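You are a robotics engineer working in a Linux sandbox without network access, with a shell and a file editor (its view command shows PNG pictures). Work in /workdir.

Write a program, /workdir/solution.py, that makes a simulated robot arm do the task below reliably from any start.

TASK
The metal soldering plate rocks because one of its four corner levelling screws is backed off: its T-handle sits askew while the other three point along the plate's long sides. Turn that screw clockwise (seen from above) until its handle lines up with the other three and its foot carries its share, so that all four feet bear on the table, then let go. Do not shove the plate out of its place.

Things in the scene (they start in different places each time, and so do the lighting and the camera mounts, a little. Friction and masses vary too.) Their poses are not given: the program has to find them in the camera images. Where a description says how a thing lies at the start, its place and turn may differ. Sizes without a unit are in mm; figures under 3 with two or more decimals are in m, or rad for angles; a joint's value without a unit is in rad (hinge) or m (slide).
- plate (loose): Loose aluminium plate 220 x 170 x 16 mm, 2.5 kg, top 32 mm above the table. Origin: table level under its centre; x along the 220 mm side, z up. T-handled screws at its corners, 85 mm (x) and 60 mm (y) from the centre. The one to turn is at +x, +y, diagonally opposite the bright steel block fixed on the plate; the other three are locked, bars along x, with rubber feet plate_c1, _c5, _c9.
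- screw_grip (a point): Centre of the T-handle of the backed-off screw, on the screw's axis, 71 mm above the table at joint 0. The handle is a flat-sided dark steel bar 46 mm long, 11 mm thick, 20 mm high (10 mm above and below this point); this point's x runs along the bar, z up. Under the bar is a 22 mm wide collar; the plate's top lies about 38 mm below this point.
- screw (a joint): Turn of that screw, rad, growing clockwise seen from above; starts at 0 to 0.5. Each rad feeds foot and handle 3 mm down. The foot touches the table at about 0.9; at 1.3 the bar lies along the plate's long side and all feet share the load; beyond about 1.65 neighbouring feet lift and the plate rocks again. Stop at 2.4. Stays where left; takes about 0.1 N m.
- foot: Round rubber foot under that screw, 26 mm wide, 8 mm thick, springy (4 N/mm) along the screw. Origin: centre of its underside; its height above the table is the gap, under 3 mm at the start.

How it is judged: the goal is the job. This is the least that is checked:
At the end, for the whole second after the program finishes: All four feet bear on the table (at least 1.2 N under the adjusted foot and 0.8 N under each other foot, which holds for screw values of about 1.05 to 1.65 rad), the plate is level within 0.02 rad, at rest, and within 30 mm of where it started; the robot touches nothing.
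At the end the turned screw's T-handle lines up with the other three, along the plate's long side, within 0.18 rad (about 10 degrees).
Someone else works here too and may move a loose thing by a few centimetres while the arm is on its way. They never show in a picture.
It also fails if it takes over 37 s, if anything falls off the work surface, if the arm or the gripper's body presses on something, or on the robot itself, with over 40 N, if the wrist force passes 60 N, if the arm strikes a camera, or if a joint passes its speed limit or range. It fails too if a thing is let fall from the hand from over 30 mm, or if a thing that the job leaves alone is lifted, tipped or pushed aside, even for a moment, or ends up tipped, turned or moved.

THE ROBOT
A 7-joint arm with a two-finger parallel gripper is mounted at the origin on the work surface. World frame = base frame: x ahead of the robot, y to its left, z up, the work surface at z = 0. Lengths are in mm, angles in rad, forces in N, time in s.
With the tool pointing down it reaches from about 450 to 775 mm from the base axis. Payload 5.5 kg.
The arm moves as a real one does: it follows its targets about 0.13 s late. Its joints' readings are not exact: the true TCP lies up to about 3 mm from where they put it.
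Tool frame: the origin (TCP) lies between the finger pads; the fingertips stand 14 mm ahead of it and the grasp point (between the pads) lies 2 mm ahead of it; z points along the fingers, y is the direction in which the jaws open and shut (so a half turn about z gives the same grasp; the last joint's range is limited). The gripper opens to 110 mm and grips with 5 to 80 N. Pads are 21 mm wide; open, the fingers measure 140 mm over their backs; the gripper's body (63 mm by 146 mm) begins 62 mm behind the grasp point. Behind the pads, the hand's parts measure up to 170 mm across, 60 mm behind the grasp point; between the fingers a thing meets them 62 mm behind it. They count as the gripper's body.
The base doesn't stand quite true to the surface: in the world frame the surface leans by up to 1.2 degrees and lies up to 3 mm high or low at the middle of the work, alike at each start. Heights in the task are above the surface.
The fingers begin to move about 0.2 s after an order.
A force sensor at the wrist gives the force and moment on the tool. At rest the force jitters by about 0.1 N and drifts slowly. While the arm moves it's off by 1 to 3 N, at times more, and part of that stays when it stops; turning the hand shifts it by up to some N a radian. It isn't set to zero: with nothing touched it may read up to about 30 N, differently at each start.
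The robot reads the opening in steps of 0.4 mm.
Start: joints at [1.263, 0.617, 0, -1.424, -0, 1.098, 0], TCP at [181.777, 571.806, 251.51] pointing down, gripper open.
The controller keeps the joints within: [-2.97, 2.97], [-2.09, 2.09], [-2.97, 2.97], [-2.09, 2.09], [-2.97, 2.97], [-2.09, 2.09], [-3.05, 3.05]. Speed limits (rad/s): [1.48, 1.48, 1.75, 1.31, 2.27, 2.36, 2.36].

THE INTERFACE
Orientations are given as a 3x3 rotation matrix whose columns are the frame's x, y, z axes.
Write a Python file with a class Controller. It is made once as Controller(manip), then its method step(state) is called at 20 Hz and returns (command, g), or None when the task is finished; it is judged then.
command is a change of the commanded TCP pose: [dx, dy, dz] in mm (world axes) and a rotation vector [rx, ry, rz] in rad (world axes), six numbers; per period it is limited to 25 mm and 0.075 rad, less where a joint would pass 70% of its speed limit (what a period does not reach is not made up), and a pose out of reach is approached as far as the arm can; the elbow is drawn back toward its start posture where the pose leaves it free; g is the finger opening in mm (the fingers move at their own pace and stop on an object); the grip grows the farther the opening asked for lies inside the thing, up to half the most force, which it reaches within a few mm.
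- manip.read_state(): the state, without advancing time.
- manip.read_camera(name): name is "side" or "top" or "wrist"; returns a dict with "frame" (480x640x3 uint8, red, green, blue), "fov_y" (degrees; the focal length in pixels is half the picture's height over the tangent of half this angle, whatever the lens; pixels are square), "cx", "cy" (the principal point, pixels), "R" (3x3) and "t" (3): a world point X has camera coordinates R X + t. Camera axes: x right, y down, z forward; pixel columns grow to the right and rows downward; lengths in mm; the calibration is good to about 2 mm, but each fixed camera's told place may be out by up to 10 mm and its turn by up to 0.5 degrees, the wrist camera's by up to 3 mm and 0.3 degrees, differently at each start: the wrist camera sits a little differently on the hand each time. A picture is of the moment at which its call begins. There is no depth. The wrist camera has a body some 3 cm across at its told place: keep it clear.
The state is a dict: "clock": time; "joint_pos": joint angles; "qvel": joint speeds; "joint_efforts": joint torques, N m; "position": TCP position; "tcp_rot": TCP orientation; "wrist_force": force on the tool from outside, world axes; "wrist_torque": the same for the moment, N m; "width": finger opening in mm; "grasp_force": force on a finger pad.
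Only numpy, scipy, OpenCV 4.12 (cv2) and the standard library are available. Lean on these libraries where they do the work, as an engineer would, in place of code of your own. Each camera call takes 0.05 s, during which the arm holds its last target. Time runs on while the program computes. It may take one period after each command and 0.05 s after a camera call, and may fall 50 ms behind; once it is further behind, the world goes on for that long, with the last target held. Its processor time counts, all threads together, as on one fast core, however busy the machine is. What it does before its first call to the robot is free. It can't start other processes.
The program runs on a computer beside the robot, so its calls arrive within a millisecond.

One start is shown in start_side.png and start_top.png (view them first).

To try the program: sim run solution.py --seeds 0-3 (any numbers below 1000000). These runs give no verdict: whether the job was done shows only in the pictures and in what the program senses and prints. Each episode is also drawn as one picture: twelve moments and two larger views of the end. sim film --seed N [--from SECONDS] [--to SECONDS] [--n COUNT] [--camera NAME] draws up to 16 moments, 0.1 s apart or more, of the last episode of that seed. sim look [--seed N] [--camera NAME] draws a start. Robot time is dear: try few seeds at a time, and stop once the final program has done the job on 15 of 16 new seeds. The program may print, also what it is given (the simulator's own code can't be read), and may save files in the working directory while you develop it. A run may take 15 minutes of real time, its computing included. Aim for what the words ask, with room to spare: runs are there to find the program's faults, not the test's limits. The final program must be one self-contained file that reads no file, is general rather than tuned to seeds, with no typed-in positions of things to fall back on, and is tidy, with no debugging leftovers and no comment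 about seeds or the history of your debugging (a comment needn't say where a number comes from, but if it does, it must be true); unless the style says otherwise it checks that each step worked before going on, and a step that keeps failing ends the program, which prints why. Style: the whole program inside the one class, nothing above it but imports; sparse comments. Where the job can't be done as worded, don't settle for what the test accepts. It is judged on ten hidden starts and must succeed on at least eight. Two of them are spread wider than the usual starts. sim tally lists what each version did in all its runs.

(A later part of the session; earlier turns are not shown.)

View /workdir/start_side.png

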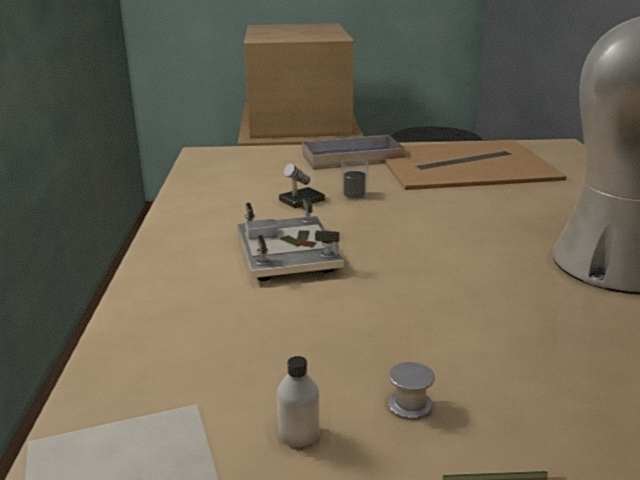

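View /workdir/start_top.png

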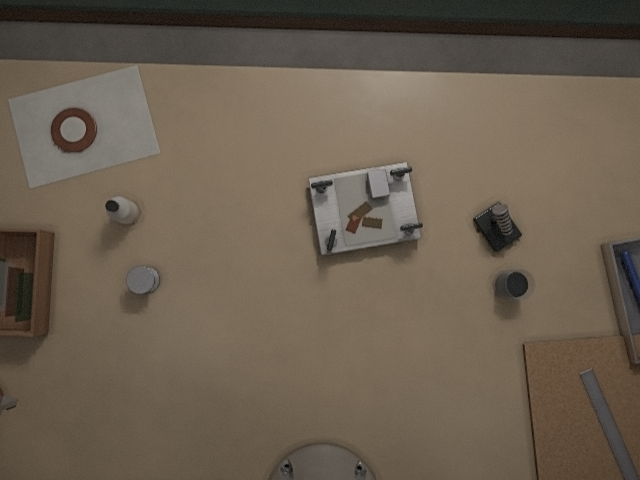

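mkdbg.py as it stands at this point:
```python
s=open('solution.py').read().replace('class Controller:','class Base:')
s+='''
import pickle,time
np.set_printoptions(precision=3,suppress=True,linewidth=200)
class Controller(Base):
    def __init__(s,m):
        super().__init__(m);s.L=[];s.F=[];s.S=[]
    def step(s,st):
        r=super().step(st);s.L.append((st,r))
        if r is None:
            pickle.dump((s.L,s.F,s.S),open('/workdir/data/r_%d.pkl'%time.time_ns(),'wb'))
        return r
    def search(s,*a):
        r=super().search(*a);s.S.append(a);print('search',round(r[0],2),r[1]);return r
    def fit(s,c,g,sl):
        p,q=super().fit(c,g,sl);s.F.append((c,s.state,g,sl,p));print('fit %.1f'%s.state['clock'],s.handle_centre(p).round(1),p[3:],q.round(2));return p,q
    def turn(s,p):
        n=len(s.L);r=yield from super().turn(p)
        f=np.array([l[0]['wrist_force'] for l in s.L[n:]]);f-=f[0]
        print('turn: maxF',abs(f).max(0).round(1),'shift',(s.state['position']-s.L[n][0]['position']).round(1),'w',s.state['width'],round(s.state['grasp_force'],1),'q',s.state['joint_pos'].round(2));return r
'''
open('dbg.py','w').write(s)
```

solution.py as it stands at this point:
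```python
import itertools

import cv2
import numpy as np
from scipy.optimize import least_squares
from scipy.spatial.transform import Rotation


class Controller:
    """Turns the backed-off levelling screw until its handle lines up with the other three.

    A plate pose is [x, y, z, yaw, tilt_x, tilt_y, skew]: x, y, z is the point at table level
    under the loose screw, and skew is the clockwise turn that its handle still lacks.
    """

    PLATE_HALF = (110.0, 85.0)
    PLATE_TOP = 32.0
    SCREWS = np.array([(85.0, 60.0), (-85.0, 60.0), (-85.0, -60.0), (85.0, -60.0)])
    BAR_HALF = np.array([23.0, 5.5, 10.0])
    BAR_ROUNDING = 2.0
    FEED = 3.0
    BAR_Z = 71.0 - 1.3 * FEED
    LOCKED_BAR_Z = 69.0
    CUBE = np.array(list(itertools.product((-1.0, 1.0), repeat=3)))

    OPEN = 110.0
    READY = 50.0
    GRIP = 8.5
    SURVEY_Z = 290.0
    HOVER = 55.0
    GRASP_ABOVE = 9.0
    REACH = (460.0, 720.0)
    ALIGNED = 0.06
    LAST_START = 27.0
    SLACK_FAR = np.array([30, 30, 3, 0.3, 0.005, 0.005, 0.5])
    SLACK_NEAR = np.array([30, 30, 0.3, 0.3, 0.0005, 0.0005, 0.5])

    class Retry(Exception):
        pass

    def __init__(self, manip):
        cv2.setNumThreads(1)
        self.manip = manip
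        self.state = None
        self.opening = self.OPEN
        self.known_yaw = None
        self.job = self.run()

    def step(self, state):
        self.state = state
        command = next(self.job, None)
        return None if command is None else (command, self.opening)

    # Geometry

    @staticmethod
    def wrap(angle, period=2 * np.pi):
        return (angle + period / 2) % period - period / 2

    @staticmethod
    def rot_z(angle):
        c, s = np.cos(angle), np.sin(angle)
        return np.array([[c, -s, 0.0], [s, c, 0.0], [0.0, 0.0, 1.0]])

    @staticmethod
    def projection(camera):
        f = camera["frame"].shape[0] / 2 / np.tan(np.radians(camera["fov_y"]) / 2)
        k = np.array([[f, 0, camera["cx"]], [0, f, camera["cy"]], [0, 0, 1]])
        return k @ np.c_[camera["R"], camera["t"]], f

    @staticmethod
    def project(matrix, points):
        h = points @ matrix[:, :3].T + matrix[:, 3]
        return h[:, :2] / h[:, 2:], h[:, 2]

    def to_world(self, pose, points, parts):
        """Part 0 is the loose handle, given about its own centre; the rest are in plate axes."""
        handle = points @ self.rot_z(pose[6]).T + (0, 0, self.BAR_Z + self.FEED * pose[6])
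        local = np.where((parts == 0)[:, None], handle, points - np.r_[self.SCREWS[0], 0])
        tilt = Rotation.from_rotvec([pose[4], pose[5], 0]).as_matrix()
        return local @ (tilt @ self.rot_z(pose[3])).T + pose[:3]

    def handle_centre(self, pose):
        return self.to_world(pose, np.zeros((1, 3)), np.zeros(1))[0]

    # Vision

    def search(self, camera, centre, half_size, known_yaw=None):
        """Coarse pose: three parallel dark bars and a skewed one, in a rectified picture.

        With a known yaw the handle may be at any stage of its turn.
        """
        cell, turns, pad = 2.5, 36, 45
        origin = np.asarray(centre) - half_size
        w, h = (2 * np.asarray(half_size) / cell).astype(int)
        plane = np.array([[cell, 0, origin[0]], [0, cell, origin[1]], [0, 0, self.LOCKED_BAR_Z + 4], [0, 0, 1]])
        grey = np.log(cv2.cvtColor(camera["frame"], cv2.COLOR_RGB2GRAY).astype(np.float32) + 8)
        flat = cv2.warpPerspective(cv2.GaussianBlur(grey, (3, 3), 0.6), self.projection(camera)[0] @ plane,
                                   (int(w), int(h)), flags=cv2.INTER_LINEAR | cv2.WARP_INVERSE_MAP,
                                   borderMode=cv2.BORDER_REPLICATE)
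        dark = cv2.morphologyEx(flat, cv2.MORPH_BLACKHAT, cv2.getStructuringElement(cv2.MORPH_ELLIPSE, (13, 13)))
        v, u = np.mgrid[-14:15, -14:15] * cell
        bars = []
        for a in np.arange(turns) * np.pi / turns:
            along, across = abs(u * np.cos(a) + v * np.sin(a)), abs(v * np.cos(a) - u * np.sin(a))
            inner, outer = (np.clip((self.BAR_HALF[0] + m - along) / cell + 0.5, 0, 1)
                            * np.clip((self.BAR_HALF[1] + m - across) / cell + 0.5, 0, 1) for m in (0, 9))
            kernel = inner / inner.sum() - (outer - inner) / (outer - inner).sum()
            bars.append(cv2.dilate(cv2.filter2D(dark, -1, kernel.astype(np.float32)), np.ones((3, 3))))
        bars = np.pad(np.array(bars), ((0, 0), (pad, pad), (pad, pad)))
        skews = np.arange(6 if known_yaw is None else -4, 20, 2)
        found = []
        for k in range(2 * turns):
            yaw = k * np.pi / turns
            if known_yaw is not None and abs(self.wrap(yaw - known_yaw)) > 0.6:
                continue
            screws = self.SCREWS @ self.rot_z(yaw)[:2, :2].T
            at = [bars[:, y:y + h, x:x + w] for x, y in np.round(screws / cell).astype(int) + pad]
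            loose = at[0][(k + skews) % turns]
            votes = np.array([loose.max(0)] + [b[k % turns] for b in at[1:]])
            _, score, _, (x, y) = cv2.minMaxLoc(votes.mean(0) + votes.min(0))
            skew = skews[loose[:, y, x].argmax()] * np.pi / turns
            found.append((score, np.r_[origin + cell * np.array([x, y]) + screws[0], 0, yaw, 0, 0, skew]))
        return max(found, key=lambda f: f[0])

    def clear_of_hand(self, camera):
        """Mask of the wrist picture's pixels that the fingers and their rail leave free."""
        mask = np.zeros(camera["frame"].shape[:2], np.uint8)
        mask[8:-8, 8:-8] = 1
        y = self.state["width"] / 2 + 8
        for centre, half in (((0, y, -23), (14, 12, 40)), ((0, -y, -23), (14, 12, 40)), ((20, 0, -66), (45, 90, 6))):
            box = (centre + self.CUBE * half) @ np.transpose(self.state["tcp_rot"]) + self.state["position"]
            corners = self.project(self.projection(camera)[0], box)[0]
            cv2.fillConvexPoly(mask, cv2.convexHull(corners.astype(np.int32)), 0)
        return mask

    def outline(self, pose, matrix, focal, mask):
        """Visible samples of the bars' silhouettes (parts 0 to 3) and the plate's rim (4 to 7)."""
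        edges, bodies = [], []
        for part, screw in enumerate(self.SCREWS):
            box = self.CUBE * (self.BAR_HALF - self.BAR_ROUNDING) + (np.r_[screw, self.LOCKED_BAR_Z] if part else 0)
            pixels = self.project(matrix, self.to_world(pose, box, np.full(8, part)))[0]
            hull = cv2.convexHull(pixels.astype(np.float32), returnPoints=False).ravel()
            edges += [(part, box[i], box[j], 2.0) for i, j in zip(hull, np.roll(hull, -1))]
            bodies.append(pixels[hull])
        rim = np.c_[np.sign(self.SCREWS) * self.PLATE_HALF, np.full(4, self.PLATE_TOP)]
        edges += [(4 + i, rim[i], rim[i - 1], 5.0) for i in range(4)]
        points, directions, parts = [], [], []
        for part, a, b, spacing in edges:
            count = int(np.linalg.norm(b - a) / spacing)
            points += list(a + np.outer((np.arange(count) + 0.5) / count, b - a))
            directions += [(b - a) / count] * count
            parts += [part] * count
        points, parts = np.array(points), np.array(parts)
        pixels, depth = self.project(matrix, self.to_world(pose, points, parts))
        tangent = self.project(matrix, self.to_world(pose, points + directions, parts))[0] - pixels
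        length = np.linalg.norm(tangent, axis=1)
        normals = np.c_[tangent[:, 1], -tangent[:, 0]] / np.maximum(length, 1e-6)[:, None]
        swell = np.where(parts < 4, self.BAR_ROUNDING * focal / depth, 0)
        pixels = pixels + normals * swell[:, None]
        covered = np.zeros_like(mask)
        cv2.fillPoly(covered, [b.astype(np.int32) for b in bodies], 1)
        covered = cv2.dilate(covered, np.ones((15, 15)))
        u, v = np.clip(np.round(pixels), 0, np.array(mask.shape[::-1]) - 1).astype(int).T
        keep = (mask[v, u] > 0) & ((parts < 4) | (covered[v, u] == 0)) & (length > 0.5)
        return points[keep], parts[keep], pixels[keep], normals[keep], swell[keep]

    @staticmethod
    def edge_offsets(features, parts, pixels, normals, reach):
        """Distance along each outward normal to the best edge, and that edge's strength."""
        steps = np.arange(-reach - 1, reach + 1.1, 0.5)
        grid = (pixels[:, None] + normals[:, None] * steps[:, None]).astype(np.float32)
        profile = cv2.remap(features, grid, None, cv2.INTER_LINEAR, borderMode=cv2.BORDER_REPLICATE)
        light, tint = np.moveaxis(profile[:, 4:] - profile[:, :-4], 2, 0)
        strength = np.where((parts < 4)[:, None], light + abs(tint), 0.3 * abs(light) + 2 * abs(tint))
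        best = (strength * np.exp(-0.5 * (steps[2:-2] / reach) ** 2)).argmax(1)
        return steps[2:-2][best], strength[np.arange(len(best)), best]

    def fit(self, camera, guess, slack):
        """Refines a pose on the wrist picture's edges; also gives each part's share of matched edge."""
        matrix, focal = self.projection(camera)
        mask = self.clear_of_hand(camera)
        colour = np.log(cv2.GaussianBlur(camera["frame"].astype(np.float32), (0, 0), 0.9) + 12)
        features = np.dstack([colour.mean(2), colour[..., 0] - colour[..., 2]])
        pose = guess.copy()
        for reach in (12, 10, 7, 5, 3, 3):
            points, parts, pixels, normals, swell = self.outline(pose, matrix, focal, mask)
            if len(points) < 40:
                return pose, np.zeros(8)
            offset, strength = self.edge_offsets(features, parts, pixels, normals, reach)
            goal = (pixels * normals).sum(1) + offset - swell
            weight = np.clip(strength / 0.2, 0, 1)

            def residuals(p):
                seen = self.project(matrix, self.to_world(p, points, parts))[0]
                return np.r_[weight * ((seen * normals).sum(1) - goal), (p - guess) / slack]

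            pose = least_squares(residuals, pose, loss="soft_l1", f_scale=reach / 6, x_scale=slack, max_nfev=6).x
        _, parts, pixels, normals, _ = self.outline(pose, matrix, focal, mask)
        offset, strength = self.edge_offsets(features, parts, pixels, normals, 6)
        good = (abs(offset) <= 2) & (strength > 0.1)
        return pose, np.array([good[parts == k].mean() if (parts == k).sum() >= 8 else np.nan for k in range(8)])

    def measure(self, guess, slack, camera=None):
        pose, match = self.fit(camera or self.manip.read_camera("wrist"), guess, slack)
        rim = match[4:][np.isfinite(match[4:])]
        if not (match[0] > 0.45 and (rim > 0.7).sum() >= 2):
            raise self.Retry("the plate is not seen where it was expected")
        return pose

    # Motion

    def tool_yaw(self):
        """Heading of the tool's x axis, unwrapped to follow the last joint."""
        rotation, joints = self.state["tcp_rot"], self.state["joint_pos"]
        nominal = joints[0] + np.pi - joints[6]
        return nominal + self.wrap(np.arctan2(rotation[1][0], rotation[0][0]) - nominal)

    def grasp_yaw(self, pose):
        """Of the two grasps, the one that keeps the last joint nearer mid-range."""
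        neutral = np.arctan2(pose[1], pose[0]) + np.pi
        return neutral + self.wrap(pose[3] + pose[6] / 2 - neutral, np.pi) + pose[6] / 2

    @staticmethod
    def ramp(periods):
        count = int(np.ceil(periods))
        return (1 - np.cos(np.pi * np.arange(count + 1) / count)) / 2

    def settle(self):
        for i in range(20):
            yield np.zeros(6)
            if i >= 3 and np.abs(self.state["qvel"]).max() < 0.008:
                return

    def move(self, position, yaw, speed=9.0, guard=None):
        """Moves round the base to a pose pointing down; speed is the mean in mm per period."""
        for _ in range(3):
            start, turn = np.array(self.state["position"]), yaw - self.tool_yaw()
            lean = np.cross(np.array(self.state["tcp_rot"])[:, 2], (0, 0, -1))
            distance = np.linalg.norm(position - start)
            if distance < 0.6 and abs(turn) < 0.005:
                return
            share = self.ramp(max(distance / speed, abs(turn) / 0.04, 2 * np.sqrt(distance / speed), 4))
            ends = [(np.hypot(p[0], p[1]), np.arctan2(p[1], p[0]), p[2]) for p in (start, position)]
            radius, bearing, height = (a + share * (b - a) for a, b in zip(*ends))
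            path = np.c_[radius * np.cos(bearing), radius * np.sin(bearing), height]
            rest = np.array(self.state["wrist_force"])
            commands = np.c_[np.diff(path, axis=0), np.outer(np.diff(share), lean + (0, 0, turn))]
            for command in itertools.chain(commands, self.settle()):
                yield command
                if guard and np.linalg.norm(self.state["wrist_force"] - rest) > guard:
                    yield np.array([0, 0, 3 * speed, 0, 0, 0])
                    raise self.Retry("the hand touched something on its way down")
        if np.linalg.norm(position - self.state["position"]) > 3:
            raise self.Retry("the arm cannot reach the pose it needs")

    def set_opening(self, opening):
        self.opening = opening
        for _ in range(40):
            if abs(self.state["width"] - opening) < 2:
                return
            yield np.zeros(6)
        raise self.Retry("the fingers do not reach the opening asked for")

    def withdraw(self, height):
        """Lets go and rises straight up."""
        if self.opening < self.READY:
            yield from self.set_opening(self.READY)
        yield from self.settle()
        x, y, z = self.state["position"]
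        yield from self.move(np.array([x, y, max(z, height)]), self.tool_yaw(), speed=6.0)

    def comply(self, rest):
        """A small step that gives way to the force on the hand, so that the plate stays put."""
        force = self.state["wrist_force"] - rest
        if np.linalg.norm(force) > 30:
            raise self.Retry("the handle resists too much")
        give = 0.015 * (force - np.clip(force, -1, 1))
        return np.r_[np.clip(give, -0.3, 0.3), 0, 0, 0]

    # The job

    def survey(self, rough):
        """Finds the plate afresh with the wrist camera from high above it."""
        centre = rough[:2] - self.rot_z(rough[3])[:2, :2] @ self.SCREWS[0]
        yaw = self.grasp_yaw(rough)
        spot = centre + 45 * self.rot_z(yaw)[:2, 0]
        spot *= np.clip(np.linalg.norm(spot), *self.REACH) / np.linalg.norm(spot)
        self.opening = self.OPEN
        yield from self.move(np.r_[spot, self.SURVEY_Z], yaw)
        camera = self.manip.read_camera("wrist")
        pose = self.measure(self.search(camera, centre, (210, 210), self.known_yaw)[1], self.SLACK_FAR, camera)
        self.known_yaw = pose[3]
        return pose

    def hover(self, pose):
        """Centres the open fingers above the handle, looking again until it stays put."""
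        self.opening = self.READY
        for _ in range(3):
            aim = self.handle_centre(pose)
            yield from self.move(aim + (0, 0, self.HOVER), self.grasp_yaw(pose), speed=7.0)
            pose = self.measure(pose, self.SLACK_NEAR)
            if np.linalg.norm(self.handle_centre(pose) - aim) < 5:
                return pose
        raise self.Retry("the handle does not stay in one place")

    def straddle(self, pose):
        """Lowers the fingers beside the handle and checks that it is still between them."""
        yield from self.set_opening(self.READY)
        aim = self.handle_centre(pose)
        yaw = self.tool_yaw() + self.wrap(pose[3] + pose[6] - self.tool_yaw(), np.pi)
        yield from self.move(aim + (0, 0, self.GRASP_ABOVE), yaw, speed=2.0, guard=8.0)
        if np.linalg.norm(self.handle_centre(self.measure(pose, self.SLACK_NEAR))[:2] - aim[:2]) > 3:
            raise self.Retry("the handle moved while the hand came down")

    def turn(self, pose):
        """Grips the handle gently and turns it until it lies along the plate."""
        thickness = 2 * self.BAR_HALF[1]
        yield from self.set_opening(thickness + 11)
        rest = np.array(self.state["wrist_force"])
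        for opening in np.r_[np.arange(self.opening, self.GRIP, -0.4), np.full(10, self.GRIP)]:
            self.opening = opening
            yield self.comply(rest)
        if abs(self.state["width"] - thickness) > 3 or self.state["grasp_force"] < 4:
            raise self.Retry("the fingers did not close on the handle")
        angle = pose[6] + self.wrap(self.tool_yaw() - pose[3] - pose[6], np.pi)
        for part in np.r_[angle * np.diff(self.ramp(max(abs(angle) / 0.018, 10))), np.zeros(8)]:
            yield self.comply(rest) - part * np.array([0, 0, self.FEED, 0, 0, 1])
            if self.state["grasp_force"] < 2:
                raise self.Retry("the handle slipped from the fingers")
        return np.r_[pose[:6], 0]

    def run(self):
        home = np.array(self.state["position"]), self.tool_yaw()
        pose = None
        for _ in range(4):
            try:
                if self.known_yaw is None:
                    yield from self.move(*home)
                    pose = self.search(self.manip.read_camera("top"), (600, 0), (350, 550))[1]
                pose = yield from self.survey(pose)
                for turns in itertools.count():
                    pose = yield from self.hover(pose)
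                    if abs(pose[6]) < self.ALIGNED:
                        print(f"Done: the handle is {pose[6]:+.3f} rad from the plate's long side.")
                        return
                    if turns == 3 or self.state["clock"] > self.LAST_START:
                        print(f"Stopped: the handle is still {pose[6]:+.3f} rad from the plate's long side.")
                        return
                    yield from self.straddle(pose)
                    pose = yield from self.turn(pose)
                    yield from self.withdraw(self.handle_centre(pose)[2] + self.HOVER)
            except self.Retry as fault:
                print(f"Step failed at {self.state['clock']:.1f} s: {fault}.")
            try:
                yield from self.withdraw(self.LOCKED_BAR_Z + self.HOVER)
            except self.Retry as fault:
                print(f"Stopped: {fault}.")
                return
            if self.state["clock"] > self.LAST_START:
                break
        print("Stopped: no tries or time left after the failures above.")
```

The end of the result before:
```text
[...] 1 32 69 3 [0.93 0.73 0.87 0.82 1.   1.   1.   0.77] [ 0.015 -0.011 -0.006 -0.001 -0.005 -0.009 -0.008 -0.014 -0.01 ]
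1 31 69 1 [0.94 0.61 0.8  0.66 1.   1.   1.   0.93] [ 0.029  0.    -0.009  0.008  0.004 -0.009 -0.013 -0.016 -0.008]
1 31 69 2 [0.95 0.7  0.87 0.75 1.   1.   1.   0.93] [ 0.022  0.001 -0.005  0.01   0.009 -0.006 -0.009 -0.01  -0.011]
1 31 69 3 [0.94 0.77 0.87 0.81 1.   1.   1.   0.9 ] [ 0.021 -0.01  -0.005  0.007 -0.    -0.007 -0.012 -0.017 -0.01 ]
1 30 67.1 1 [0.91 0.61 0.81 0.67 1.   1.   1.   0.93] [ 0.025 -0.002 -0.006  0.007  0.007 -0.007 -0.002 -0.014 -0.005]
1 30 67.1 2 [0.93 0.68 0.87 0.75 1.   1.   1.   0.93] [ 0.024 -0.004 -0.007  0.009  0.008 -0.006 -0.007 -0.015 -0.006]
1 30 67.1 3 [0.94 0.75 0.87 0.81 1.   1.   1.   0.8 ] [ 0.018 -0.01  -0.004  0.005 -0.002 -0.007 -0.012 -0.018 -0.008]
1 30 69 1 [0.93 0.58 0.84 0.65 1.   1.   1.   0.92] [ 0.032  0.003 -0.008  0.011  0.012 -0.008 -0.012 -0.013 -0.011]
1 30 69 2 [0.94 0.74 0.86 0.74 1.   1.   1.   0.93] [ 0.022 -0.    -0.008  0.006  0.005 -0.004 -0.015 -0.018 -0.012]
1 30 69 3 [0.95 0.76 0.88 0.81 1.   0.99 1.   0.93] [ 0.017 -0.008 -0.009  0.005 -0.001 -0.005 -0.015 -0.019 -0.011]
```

```bash
cd /workdir; python3 - <<'E'
s=open('solution.py').read()
def rep(a,b):
    global s
    assert a in s,a
    s=s.replace(a,b)
rep('''            hull = cv2.convexHull(pixels.astype(np.float32), returnPoints=False).ravel()
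            edges += [(part, box[i], box[j], 2.0) for i, j in zip(hull, np.roll(hull, -1))]
            bodies.append(pixels[hull])
''','''            bodies.append(cv2.convexHull(pixels.astype(np.int32)))
            if part == 0:
                # The sides mirror their surroundings; the top face gives a truer angle.
                box, pixels = box[1::2], pixels[1::2]
            hull = cv2.convexHull(pixels.astype(np.float32), returnPoints=False).ravel()
            edges += [(part, box[i], box[j], 2.0) for i, j in zip(hull, np.roll(hull, -1))]
''')
rep("        cv2.fillPoly(covered, [b.astype(np.int32) for b in bodies], 1)","        cv2.fillPoly(covered, bodies, 1)")
rep("the bars' silhouettes (parts","the bars' outlines (parts")
rep("PLATE_TOP = 32.0","RIM_Z = 31.0");rep("self.PLATE_TOP","self.RIM_Z")
rep("BAR_ROUNDING = 2.0","BAR_ROUNDING = 2.5")
rep(".sum() >= 8 else",".sum() >= 5 else")
rep("def measure(self, guess, slack, camera=None):","def measure(self, guess, slack, sides, camera=None):\n        \"\"\"A fitted pose, accepted if the handle and this many of the plate's sides match.\"\"\"")
rep("        rim = match[4:][np.isfinite(match[4:])]\n","")
rep("match[0] > 0.45 and (rim > 0.7).sum() >= 2","match[0] > 0.6 and (match[4:] > 0.7).sum() >= sides")
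rep("        pose = self.measure(self.search(camera, centre, (210, 210), self.known_yaw)[1], self.SLACK_FAR, camera)","        pose = self.measure(self.search(camera, centre, (210, 210), self.known_yaw), self.SLACK_FAR, 3, camera)")
rep("(350, 550))[1]","(350, 550))")
rep("key=lambda f: f[0])","key=lambda f: f[0])[1]")
rep("pose = self.measure(pose, self.SLACK_NEAR)","pose = self.measure(pose, self.SLACK_NEAR, 2)")
rep("self.measure(pose, self.SLACK_NEAR))","self.measure(pose, self.SLACK_NEAR, 1))")
rep("if (parts == k).sum() >= 5 else np.nan","if (parts == k).sum() >= 5 else 0.0")
rep("LAST_START = 27.0","LAST_START = 25.5")
rep("speed=9.0","speed=11.0");rep("abs(angle) / 0.018","abs(angle) / 0.02")
open('solution.py','w').write(s)
s=open('mkdbg.py').read().replace("round(r[0],2),r[1]","r");open('mkdbg.py','w').write(s)
E
cat > t6.py <<'E'
import glob,pickle,numpy as np,cv2,sys
from solution import *
np.set_printoptions(precision=3,suppress=True,linewidth=220)
C=Controller(None);rng=np.random.default_rng(0);n=[0,0,0]
for f in sorted(glob.glob('data/r_*'))[-8:]:
    F=pickle.load(open(f,'rb'))[1]
    for i,k in ((-3,2),(-2,1),(-1,2)):
        c,st,g,sl,p=F[i];C.state=st;p=C.measure(p,sl,k,c)
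        for _ in range(30):
            a=rng.uniform(0,7);d=rng.uniform(3,50);g=p.copy();g[:2]+=d*np.cos(a),d*np.sin(a);g[3]+=rng.normal()*.05
            try: q=C.measure(g,sl,k,c)
            except C.Retry: n[0]+=1;continue
            if np.linalg.norm(q[:2]-p[:2])<2 and abs(q[3]+q[6]-p[3]-p[6])<.04: n[1]+=1
            else: n[2]+=1;print(i,d,q-p,np.linalg.norm(q[:2]-g[:2]))
print('rejected, recovered, wrong',n)
E
python3 t6.py; python3 mkdbg.py; sim run dbg.py --seeds 7-12
```

```text
-2 9.991908574927402 [ 2.26   2.675  5.248 -0.001  0.    -0.    -0.005] 7.010344107027341
-1 10.686540561234573 [-11.855   3.037  -0.085   0.001   0.      0.     -0.024] 6.777374752334478
-3 8.766461028275451 [ -5.733  -1.217 -10.586   0.005   0.005  -0.     -0.005] 6.020353771426545
-2 8.051429734148922 [ 3.403  0.853  5.578 -0.001 -0.     0.    -0.004] 4.813010736167011
-2 7.454503882974849 [ 3.412  0.812  5.601 -0.001 -0.    -0.    -0.003] 3.9547906933905597
-2 10.212364619138416 [-8.821  1.857 -0.039  0.002 -0.     0.    -0.005] 6.122973104004569
-1 14.256920907196283 [13.144 -2.608 -0.098 -0.008 -0.    -0.     0.01 ] 5.852986889158841
-1 17.02984180761507 [-12.236   2.342   0.061  -0.001  -0.     -0.      0.029] 4.6699768357457705
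-1 23.636205894081098 [-10.234   1.985   0.02   -0.004  -0.     -0.      0.023] 13.279105927279495
rejected, recovered, wrong [222, 39, 9]
seed 7: ran (18.78 s, 0.33 s of it while the program computed)
  peaks (forces smoothed over 0.04 s; joint_speed as a share of its limit): {'wrist_N': 3.38, 'joint_speed': 0.34}
  printed:
    search [666.181 166.326   0.      5.585   0.      0.      1.047]
    search [667.53  162.322   0.      5.498   0.      0.      1.222]
    fit 3.8 [669.6 167.2  71. ] [5.539 0.007 0.001 1.177] [1.   0.97 0.82 0.75 1.   1.   1.   1.  ]
    fit 6.5 [668.4 166.2  71.3] [5.539 0.007 0.001 1.151] [0.96 0.43 0.   0.   1.   1.   0.8  0.  ]
    fit 8.7 [668.4 165.9  71.2] [5.542 0.007 0.001 1.143] [1. 0. 0. 0. 1. 1. 0. 0.]
    turn: maxF [1.3 2.8 1.9] shift [ 0.1  0.7 -3.6] w 10.642999999999999 40.0 q [ 0.31  1.04 -0.13 -1.15  0.14  0.97  0.91]
    fit 17.4 [668.8 166.5  67.8] [5.538 0.007 0.001 0.008] [1.   0.   0.   0.82 1.   1.   0.   1.  ]
    Done: the handle is +0.008 rad from the plate's long side.
seed 8: ran (22.82 s, 0.32 s of it while the program computed)
  peaks (forces smoothed over 0.04 s; joint_speed as a share of its limit): {'wrist_N': 2.53, 'joint_speed': 0.46}
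  printed:
    search [475.    205.      0.      1.571   0.      0.      0.873]
    search [475.    210.      0.      1.571   0.      0.      0.873]
    fit 3.8 [475.8 211.7  70.6] [ 1.566  0.016 -0.006  0.863] [0.89 0.82 0.96 0.95 1.   1.   1.   1.  ]
    fit 6.2 [475.6 211.9  70.2] [ 1.565  0.015 -0.006  0.862] [1.   0.86 0.   0.8  1.   1.   0.   1.  ]
    fit 8.5 [475.9 211.9  70.2] [ 1.564  0.014 -0.006  0.863] [0.91 0.   0.   0.82 1.   1.   0.   0.  ]
    turn: maxF [1.2 1.7 2.1] shift [-0.   0.1 -2.7] w 10.642999999999999 39.9 q [ 0.53  0.75 -0.14 -1.77  0.16  0.64  1.87]
    fit 21.5 [475.2 209.5  68.4] [ 1.568  0.014 -0.012 -0.002] [0.91 0.   0.   0.85 1.   1.   0.   1.  ]
    Done: the handle is -0.002 rad from the plate's long side.
seed 9: ran (24.04 s, 0.34 s of it while the program computed)
  peaks (forces smoothed over 0.04 s; joint_speed as a share of its limit): {'wrist_N': 4.06, 'joint_speed': 0.49}
  printed:
    search [ 678.456 -125.133    0.       4.451    0.       0.       0.873]
    search [ 670.956 -130.133    0.       4.451    0.       0.       0.873]
    fit 4.6 [ 668.5 -130.    68. ] [ 4.425  0.011 -0.009  0.94 ] [1.   0.92 0.9  0.82 1.   1.   1.   1.  ]
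    fit 7.3 [ 667.7 -129.    67.9] [ 4.429  0.011 -0.009  0.929] [1. 0. 0. 0. 1. 1. 0. 0.]
    fit 9.5 [ 667.3 -128.5   67.9] [ 4.43   0.011 -0.009  0.933] [0.93 0.   0.   0.   0.88 1.   0.   0.  ]
    turn: maxF [3.1 2.7 1.8] shift [ 1.1  1.2 -2.9] w 10.642999999999999 39.8 q [-0.12  1.02 -0.12 -1.18  0.13  0.94  1.59]
    fit 22.7 [ 670.2 -129.5   66.1] [ 4.415  0.011 -0.009  0.016] [0.98 0.   0.   0.82 1.   1.   0.   0.75]
    Done: the handle is +0.016 rad from the plate's long side.
seed 10: ran (16.77 s, 0.33 s of it while the program computed)
  peaks (forces smoothed over 0.04 s; joint_speed as a share of its limit): {'wrist_N': 3.85, 'joint_speed': 0.4}
  printed:
    search [442.594 -84.863   0.      3.054   0.      0.      1.047]
    search [445.094 -87.363   0.      3.054   0.      0.      1.047]
    fit 4.6 [447.  -86.9  66. ] [ 3.069 -0.    -0.004  1.055] [0.93 0.73 0.85 0.85 1.   1.   1.   1.  ]
    fit 6.3 [447.  -87.4  65.4] [ 3.074 -0.    -0.01   1.043] [0.93 0.64 0.   0.78 1.   1.   0.   1.  ]
    fit 7.8 [447.2 -87.2  65.6] [ 3.074  0.    -0.01   1.038] [0.87 0.   0.   0.77 1.   1.   0.   0.  ]
    turn: maxF [3.2 4.  1.8] shift [ 0.4  1.2 -3.2] w 10.642999999999999 40.0 q [-0.02  0.68 -0.21 -1.96  0.27  0.53 -0.35]
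    fit 15.4 [447.7 -84.9  63.3] [ 3.076  0.001 -0.01   0.004] [0.89 0.   0.   0.87 1.   0.94 0.   0.75]
    Done: the handle is +0.004 rad from the plate's long side.
seed 11: ran (20.13 s, 0.28 s of it while the program computed)
  peaks (forces smoothed over 0.04 s; joint_speed as a share of its limit): {'wrist_N': 4.82, 'joint_speed': 0.46}
  printed:
    search [591.544 187.393   0.      1.134   0.      0.      1.222]
    search [609.044 189.893   0.      1.134   0.      0.      1.222]
    fit 4.5 [611.2 191.2  70. ] [ 1.125  0.008 -0.022  1.258] [0.61 0.89 0.98 0.95 1.   1.   1.   0.86]
    fit 7.2 [609.9 189.4  69.8] [ 1.12   0.008 -0.022  1.226] [1.   0.85 0.   0.   1.   1.   0.88 0.  ]
    fit 8.6 [609.8 188.9  69.7] [ 1.121  0.008 -0.022  1.228] [1. 0. 0. 0. 1. 1. 0. 0.]
    turn: maxF [4.2 2.6 3.1] shift [-1.7 -0.2 -3.8] w 10.642999999999999 40.0 q [ 0.39  0.94 -0.14 -1.36  0.16  0.85 -0.92]
    fit 18.8 [609.  187.6  66.2] [ 1.117  0.008 -0.022  0.006] [1.   0.   0.   0.83 1.   1.   0.   1.  ]
    Done: the handle is +0.006 rad from the plate's long side.
seed 12: ran (20.14 s, 0.29 s of it while the program computed)
  peaks (forces smoothed over 0.04 s; joint_speed as a share of its limit): {'wrist_N': 3.07, 'joint_speed': 0.35}
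  printed:
    search [541.319  81.174   0.      2.443   0.      0.      1.047]
    search [543.819  76.174   0.      2.443   0.      0.      1.222]
    fit 4.3 [544.8  77.3  72.3] [ 2.443  0.009 -0.005  1.208] [0.87 0.93 0.95 0.92 1.   1.   1.   1.  ]
    fit 6.7 [544.9  76.2  71.4] [ 2.447  0.009 -0.005  1.119] [0.96 1.   0.   0.88 1.   1.   0.   1.  ]
    fit 8.9 [545.   76.   71.7] [ 2.446  0.009 -0.005  1.114] [0.89 0.   0.   1.   1.   1.   0.   0.  ]
    turn: maxF [1.4 3.3 2.1] shift [-0.2 -0.8 -3.5] w 10.642999999999999 40.0 q [ 0.25  0.79 -0.16 -1.67  0.18  0.69  0.7 ]
    fit 18.8 [545.   74.9  68.7] [ 2.45   0.009 -0.006 -0.001] [0.98 0.   0.   0.98 1.   1.   0.   0.75]
    Done: the handle is -0.001 rad from the plate's long side.
seed 7 drawn, picture: /workdir/pics/film_17_7.png
seed 8 drawn, picture: /workdir/pics/film_17_8.png
seed 9 drawn, picture: /workdir/pics/film_17_9.png
seed 10 drawn, picture: /workdir/pics/film_17_10.png
seed 11 drawn, picture: /workdir/pics/film_17_11.png
seed 12 drawn, picture: /workdir/pics/film_17_12.png
6 run
```

```bash
cd /workdir; cat > t7.py <<'E'
import glob,pickle,numpy as np
np.set_printoptions(precision=3,suppress=True,linewidth=220)
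for f in sorted(glob.glob('data/r_*'))[-6:]:
    L=pickle.load(open(f,'rb'))[0]
    if L[-1][0]['clock']>22:
        for st,r in L[150:-1:4]: print(round(st['clock'],2),st['position'].round(1),round(st['width'],1),round(r[1],1),round(st['grasp_force'],1),r[0],abs(st['qvel']).max().round(4),st['wrist_force'].round(1),st['wrist_torque'][2].round(2))
E
python3 t7.py
```

View /workdir/pics/film_17_9.png

```text
7.99 [ 668.2 -129.6  104.1] 49.9 50.0 0.0 [-0.047  0.065 -2.961 -0.    -0.    -0.   ] 0.0907 [ -8.9  -5.5 -11.6] -0.17
8.19 [ 668.  -129.3   92.4] 49.9 50.0 0.0 [-0.036  0.05  -2.27  -0.    -0.    -0.   ] 0.086 [ -8.7  -6.  -11.9] -0.17
8.39 [ 667.8 -129.1   82.7] 49.9 50.0 0.0 [-0.016  0.021 -0.97  -0.    -0.    -0.   ] 0.0577 [ -9.   -5.6 -12.2] -0.17
8.59 [ 667.7 -129.    77.7] 49.9 50.0 0.0 [0. 0. 0. 0. 0. 0.] 0.0179 [ -9.3  -5.4 -11.9] -0.15
8.79 [ 667.7 -128.9   76.9] 49.9 50.0 0.0 [0. 0. 0. 0. 0. 0.] 0.0169 [ -9.   -5.5 -11.5] -0.15
8.99 [ 667.7 -129.    76.9] 49.9 50.0 0.0 [0. 0. 0. 0. 0. 0.] 0.0156 [ -8.7  -5.5 -11.5] -0.16
9.19 [ 667.8 -129.    76.9] 49.9 50.0 0.0 [0. 0. 0. 0. 0. 0.] 0.0145 [ -8.8  -5.5 -11.6] -0.17
9.39 [ 667.8 -128.9   76.9] 49.9 50.0 0.0 [0. 0. 0. 0. 0. 0.] 0.0135 [ -8.7  -5.5 -11.7] -0.16
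9.64 [ 667.8 -128.9   76.9] 49.9 22.0 0.0 [0. 0. 0. 0. 0. 0.] 0.0083 [ -8.9  -5.4 -11.6] -0.16
9.84 [ 667.8 -128.9   76.9] 40.7 22.0 0.0 [0. 0. 0. 0. 0. 0.] 0.0114 [ -8.9  -5.5 -11.6] -0.16
10.04 [ 667.8 -128.9   76.9] 22.4 21.6 0.0 [0. 0. 0. 0. 0. 0.] 0.0114 [ -8.8  -5.4 -11.5] -0.16
10.24 [ 667.8 -128.9   76.9] 22.0 20.0 0.0 [0. 0. 0. 0. 0. 0.] 0.0097 [ -8.7  -5.5 -11.5] -0.17
10.44 [ 667.8 -128.9   76.9] 20.6 18.4 0.0 [0. 0. 0. 0. 0. 0.] 0.0103 [ -8.7  -5.4 -11.7] -0.17
10.64 [ 667.7 -128.9   76.9] 19.1 16.8 0.0 [0. 0. 0. 0. 0. 0.] 0.0089 [ -8.8  -5.5 -11.6] -0.15
10.84 [ 667.8 -128.9   76.9] 17.2 15.2 0.0 [0. 0. 0. 0. 0. 0.] 0.0076 [ -8.8  -5.4 -11.6] -0.15
11.04 [ 667.8 -129.    76.9] 15.8 13.6 0.0 [0. 0. 0. 0. 0. 0.] 0.0079 [ -8.9  -5.5 -11.7] -0.16
11.24 [ 667.8 -128.9   76.9] 14.3 12.0 0.0 [0. 0. 0. 0. 0. 0.] 0.007 [ -8.8  -5.5 -11.7] -0.16
11.44 [ 667.9 -128.8   76.9] 12.5 10.4 1.2 [0.013 0.008 0.    0.    0.    0.   ] 0.0068 [ -6.9  -4.  -11.9] -0.15
11.64 [ 668.  -128.7   76.9] 11.0 8.8 9.6 [0.011 0.019 0.    0.    0.    0.   ] 0.0051 [ -7.   -3.3 -12.5] -0.13
11.84 [ 668.1 -128.6   76.9] 11.0 8.5 39.9 [0.013 0.022 0.    0.    0.    0.   ] 0.0057 [ -6.8  -3.1 -12.5] -0.14
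12.04 [ 668.1 -128.5   76.9] 11.0 8.5 39.9 [0.009 0.015 0.    0.    0.    0.   ] 0.0053 [ -7.1  -3.6 -12.1] -0.13
12.24 [ 668.1 -128.5   76.9] 11.0 8.5 39.9 [ 0.005  0.013 -0.009  0.     0.    -0.003] 0.0066 [ -7.4  -3.7 -12. ] -0.14
12.44 [ 668.2 -128.4   76.9] 11.0 8.5 39.9 [ 0.004  0.013 -0.033  0.     0.    -0.011] 0.0989 [ -7.4  -3.7 -11.8] -0.09
12.64 [ 668.2 -128.4   76.8] 11.0 8.5 39.9 [ 0.007  0.015 -0.055  0.     0.    -0.018] 0.2326 [ -7.2  -3.5 -12.1] -0.09
12.84 [ 668.2 -128.4   76.6] 11.0 8.5 39.9 [ 0.012  0.014 -0.073  0.     0.    -0.024] 0.3554 [ -6.9  -3.6 -12.5] -0.08
13.04 [ 668.3 -128.3   76.3] 11.0 8.5 39.9 [ 0.011  0.02  -0.092  0.     0.    -0.029] 0.4535 [ -7.   -3.3 -12.9] -0.06
13.24 [ 668.3 -128.2   75.9] 11.0 8.5 39.9 [ 0.013  0.012 -0.097  0.     0.    -0.031] 0.5204 [ -6.9  -3.8 -12.8] -0.04
13.44 [ 668.3 -128.1   75.5] 11.0 8.5 39.9 [ 0.008  0.026 -0.102  0.     0.    -0.031] 0.5525 [ -7.2  -2.8 -13.2] -0.01
13.64 [ 668.4 -128.    75.1] 10.6 8.5 39.9 [ 0.018  0.019 -0.091  0.     0.    -0.029] 0.5483 [ -6.5  -3.3 -12.8] 0.01
13.84 [ 668.5 -128.    74.7] 10.6 8.5 39.9 [ 0.018  0.022 -0.081  0.     0.    -0.024] 0.5046 [ -6.5  -3.1 -13.1] 0.03
14.04 [ 668.5 -127.9   74.4] 10.6 8.5 39.8 [ 0.019  0.023 -0.057  0.     0.    -0.018] 0.4265 [ -6.5  -3.  -12.7] 0.06
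14.24 [ 668.6 -127.8   74.2] 10.6 8.5 39.8 [ 0.018  0.015 -0.04   0.     0.    -0.011] 0.3183 [ -6.5  -3.6 -13. ] 0.07
14.44 [ 668.7 -127.8   74. ] 10.6 8.5 39.8 [ 0.021  0.001 -0.009  0.     0.    -0.003] 0.1892 [ -6.3  -4.5 -12.3] 0.08
14.64 [ 668.8 -127.8   74. ] 10.6 8.5 39.8 [0.016 0.006 0.    0.    0.    0.   ] 0.0595 [ -6.7  -4.2 -11.8] 0.08
14.84 [ 668.8 -127.8   74. ] 10.6 8.5 39.8 [0.006 0.004 0.    0.    0.    0.   ] 0.0519 [ -7.3  -4.3 -11.5] 0.07
15.04 [ 668.9 -127.7   74. ] 10.6 50.0 39.8 [0. 0. 0. 0. 0. 0.] 0.0492 [ -7.4  -4.3 -11. ] 0.07
15.24 [ 668.7 -127.9   73.9] 36.3 50.0 0.0 [0. 0. 0. 0. 0. 0.] 0.0447 [ -9.1  -5.4 -11.5] 0.0
15.44 [ 668.7 -127.9   73.9] 49.9 50.0 0.0 [0. 0. 0. 0. 0. 0.] 0.0403 [ -8.9  -5.4 -11.5] -0.01
15.64 [ 668.7 -127.9   73.9] 49.9 50.0 0.0 [0. 0. 0. 0. 0. 0.] 0.0385 [ -8.8  -5.5 -11.4] -0.0
15.84 [ 668.7 -127.9   73.9] 49.9 50.0 0.0 [0. 0. 0. 0. 0. 0.] 0.0349 [ -8.9  -5.5 -11.7] -0.0
16.04 [ 668.7 -127.9   73.9] 49.9 50.0 0.0 [0. 0. 0. 0. 0. 0.] 0.0327 [ -8.9  -5.5 -11.5] -0.01
16.24 [ 668.7 -127.9   73.9] 49.9 50.0 0.0 [0. 0. 0. 0. 0. 0.] 0.0306 [ -9.   -5.3 -11.6] -0.01
16.44 [ 668.6 -127.9   74.5] 49.9 50.0 0.0 [0.   0.   7.49 0.   0.   0.  ] 0.0377 [ -8.8  -5.1 -13.1] -0.01
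16.64 [ 668.6 -127.9   94.5] 49.9 50.0 0.0 [0.    0.    5.004 0.    0.    0.   ] 0.2284 [ -9.   -5.3 -12. ] -0.01
16.84 [ 669.  -127.9  117.3] 49.9 50.0 0.0 [0. 0. 0. 0. 0. 0.] 0.0645 [ -9.   -5.3 -10.1] -0.01
17.04 [ 668.7 -127.9  119.9] 49.9 50.0 0.0 [0. 0. 0. 0. 0. 0.] 0.0218 [ -9.   -5.5 -11.8] -0.01
17.24 [ 668.7 -127.9  120.1] 49.9 50.0 0.0 [0. 0. 0. 0. 0. 0.] 0.0212 [ -8.8  -5.4 -11.8] -0.0
17.44 [ 668.7 -127.9  120.1] 49.9 50.0 0.0 [0. 0. 0. 0. 0. 0.] 0.0187 [ -8.9  -5.4 -11.7] -0.0
17.64 [ 668.7 -127.9  120.1] 49.9 50.0 0.0 [0. 0. 0. 0. 0. 0.] 0.018 [ -8.8  -5.3 -11.6] -0.01
17.84 [ 668.7 -127.9  120.1] 49.9 50.0 0.0 [-0.002 -0.002 -0.    -0.    -0.     0.006] 0.0212 [ -8.9  -5.3 -11.7] 0.0
18.04 [ 668.7 -127.9  120.1] 49.9 50.0 0.0 [-0.005 -0.005 -0.    -0.    -0.     0.016] 0.1511 [ -8.8  -5.4 -11.7] -0.01
18.24 [ 668.7 -127.9  120.1] 49.9 50.0 0.0 [-0.008 -0.008 -0.    -0.    -0.     0.025] 0.3216 [ -9.   -5.4 -11.4] -0.01
18.44 [ 668.7 -128.   120.1] 49.9 50.0 0.0 [-0.01  -0.011 -0.    -0.    -0.     0.034] 0.4859 [ -9.   -5.8 -11.6] -0.04
18.64 [ 668.6 -128.   120. ] 49.9 50.0 0.0 [-0.012 -0.014 -0.    -0.    -0.     0.042] 0.6397 [ -9.4  -5.7 -11.8] -0.07
18.84 [ 668.5 -128.1  120.1] 49.9 50.0 0.0 [-0.014 -0.016 -0.    -0.    -0.     0.049] 0.7807 [ -9.1  -5.  -11.3] -0.09
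19.04 [ 668.5 -128.1  120. ] 49.9 50.0 0.0 [-0.016 -0.018 -0.    -0.    -0.     0.054] 0.9014 [ -8.7  -5.7 -11.6] -0.12
19.24 [ 668.4 -128.2  120. ] 49.9 50.0 0.0 [-0.017 -0.019 -0.    -0.    -0.     0.059] 1.0005 [ -9.6  -6.3 -11.8] -0.16
19.44 [ 668.3 -128.3  120. ] 49.9 50.0 0.0 [-0.018 -0.02  -0.    -0.    -0.     0.061] 1.0764 [ -8.9  -5.5 -11.9] -0.18
19.64 [ 668.3 -128.3  120. ] 49.9 50.0 0.0 [-0.019 -0.02  -0.    -0.    -0.     0.062] 1.1277 [ -9.3  -6.1 -11.6] -0.2
19.84 [ 668.2 -128.4  120. ] 49.9 50.0 0.0 [-0.018 -0.02  -0.    -0.    -0.     0.062] 1.1483 [ -8.3  -5.  -11.7] -0.19
20.04 [ 668.1 -128.5  120.1] 49.9 50.0 0.0 [-0.018 -0.019 -0.    -0.    -0.     0.06 ] 1.1421 [ -8.   -5.5 -11.8] -0.19
20.24 [ 668.1 -128.5  120.1] 49.9 50.0 0.0 [-0.017 -0.018 -0.    -0.    -0.     0.057] 1.1065 [ -7.7  -5.9 -12.1] -0.17
20.44 [ 668.  -128.6  120.1] 49.9 50.0 0.0 [-0.015 -0.017 -0.    -0.    -0.     0.052] 1.0438 [ -8.   -5.4 -11.5] -0.14
20.64 [ 668.  -128.7  120.1] 49.9 50.0 0.0 [-0.014 -0.015 -0.    -0.    -0.     0.045] 0.9558 [ -7.4  -5.8 -11.6] -0.11
20.84 [ 667.9 -128.8  120.1] 49.9 50.0 0.0 [-0.011 -0.012 -0.    -0.    -0.     0.038] 0.8423 [ -7.7  -5.2 -11.7] -0.1
21.04 [ 667.9 -128.8  120.1] 49.9 50.0 0.0 [-0.009 -0.01  -0.    -0.    -0.     0.03 ] 0.7093 [ -8.2  -6.1 -11.7] -0.07
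21.24 [ 667.8 -128.9  120.1] 49.9 50.0 0.0 [-0.006 -0.007 -0.    -0.    -0.     0.021] 0.5571 [ -8.1  -5.7 -12.1] -0.04
21.44 [ 667.8 -128.9  120.1] 49.9 50.0 0.0 [-0.003 -0.004 -0.    -0.    -0.     0.011] 0.3934 [ -8.4  -5.5 -11.7] -0.02
21.64 [ 667.8 -128.9  120.1] 49.9 50.0 0.0 [-0.    -0.    -0.    -0.    -0.     0.001] 0.2183 [ -8.3  -5.3 -11.9] -0.0
21.84 [ 667.8 -128.9  120. ] 49.9 50.0 0.0 [0. 0. 0. 0. 0. 0.] 0.1197 [ -8.1  -5.4 -11.7] 0.0
22.04 [ 667.8 -128.9  120.1] 49.9 50.0 0.0 [0. 0. 0. 0. 0. 0.] 0.1155 [ -8.2  -5.4 -11.9] -0.0
22.24 [ 667.8 -128.9  120.1] 49.9 50.0 0.0 [0. 0. 0. 0. 0. 0.] 0.1067 [ -8.2  -5.4 -12. ] 0.0
22.44 [ 667.8 -128.9  120.1] 49.9 50.0 0.0 [0. 0. 0. 0. 0. 0.] 0.0986 [ -8.1  -5.3 -11.8] -0.0
22.64 [ 667.8 -128.9  120.1] 49.9 50.0 0.0 [0. 0. 0. 0. 0. 0.] 0.0921 [ -8.   -5.3 -12. ] -0.01
```

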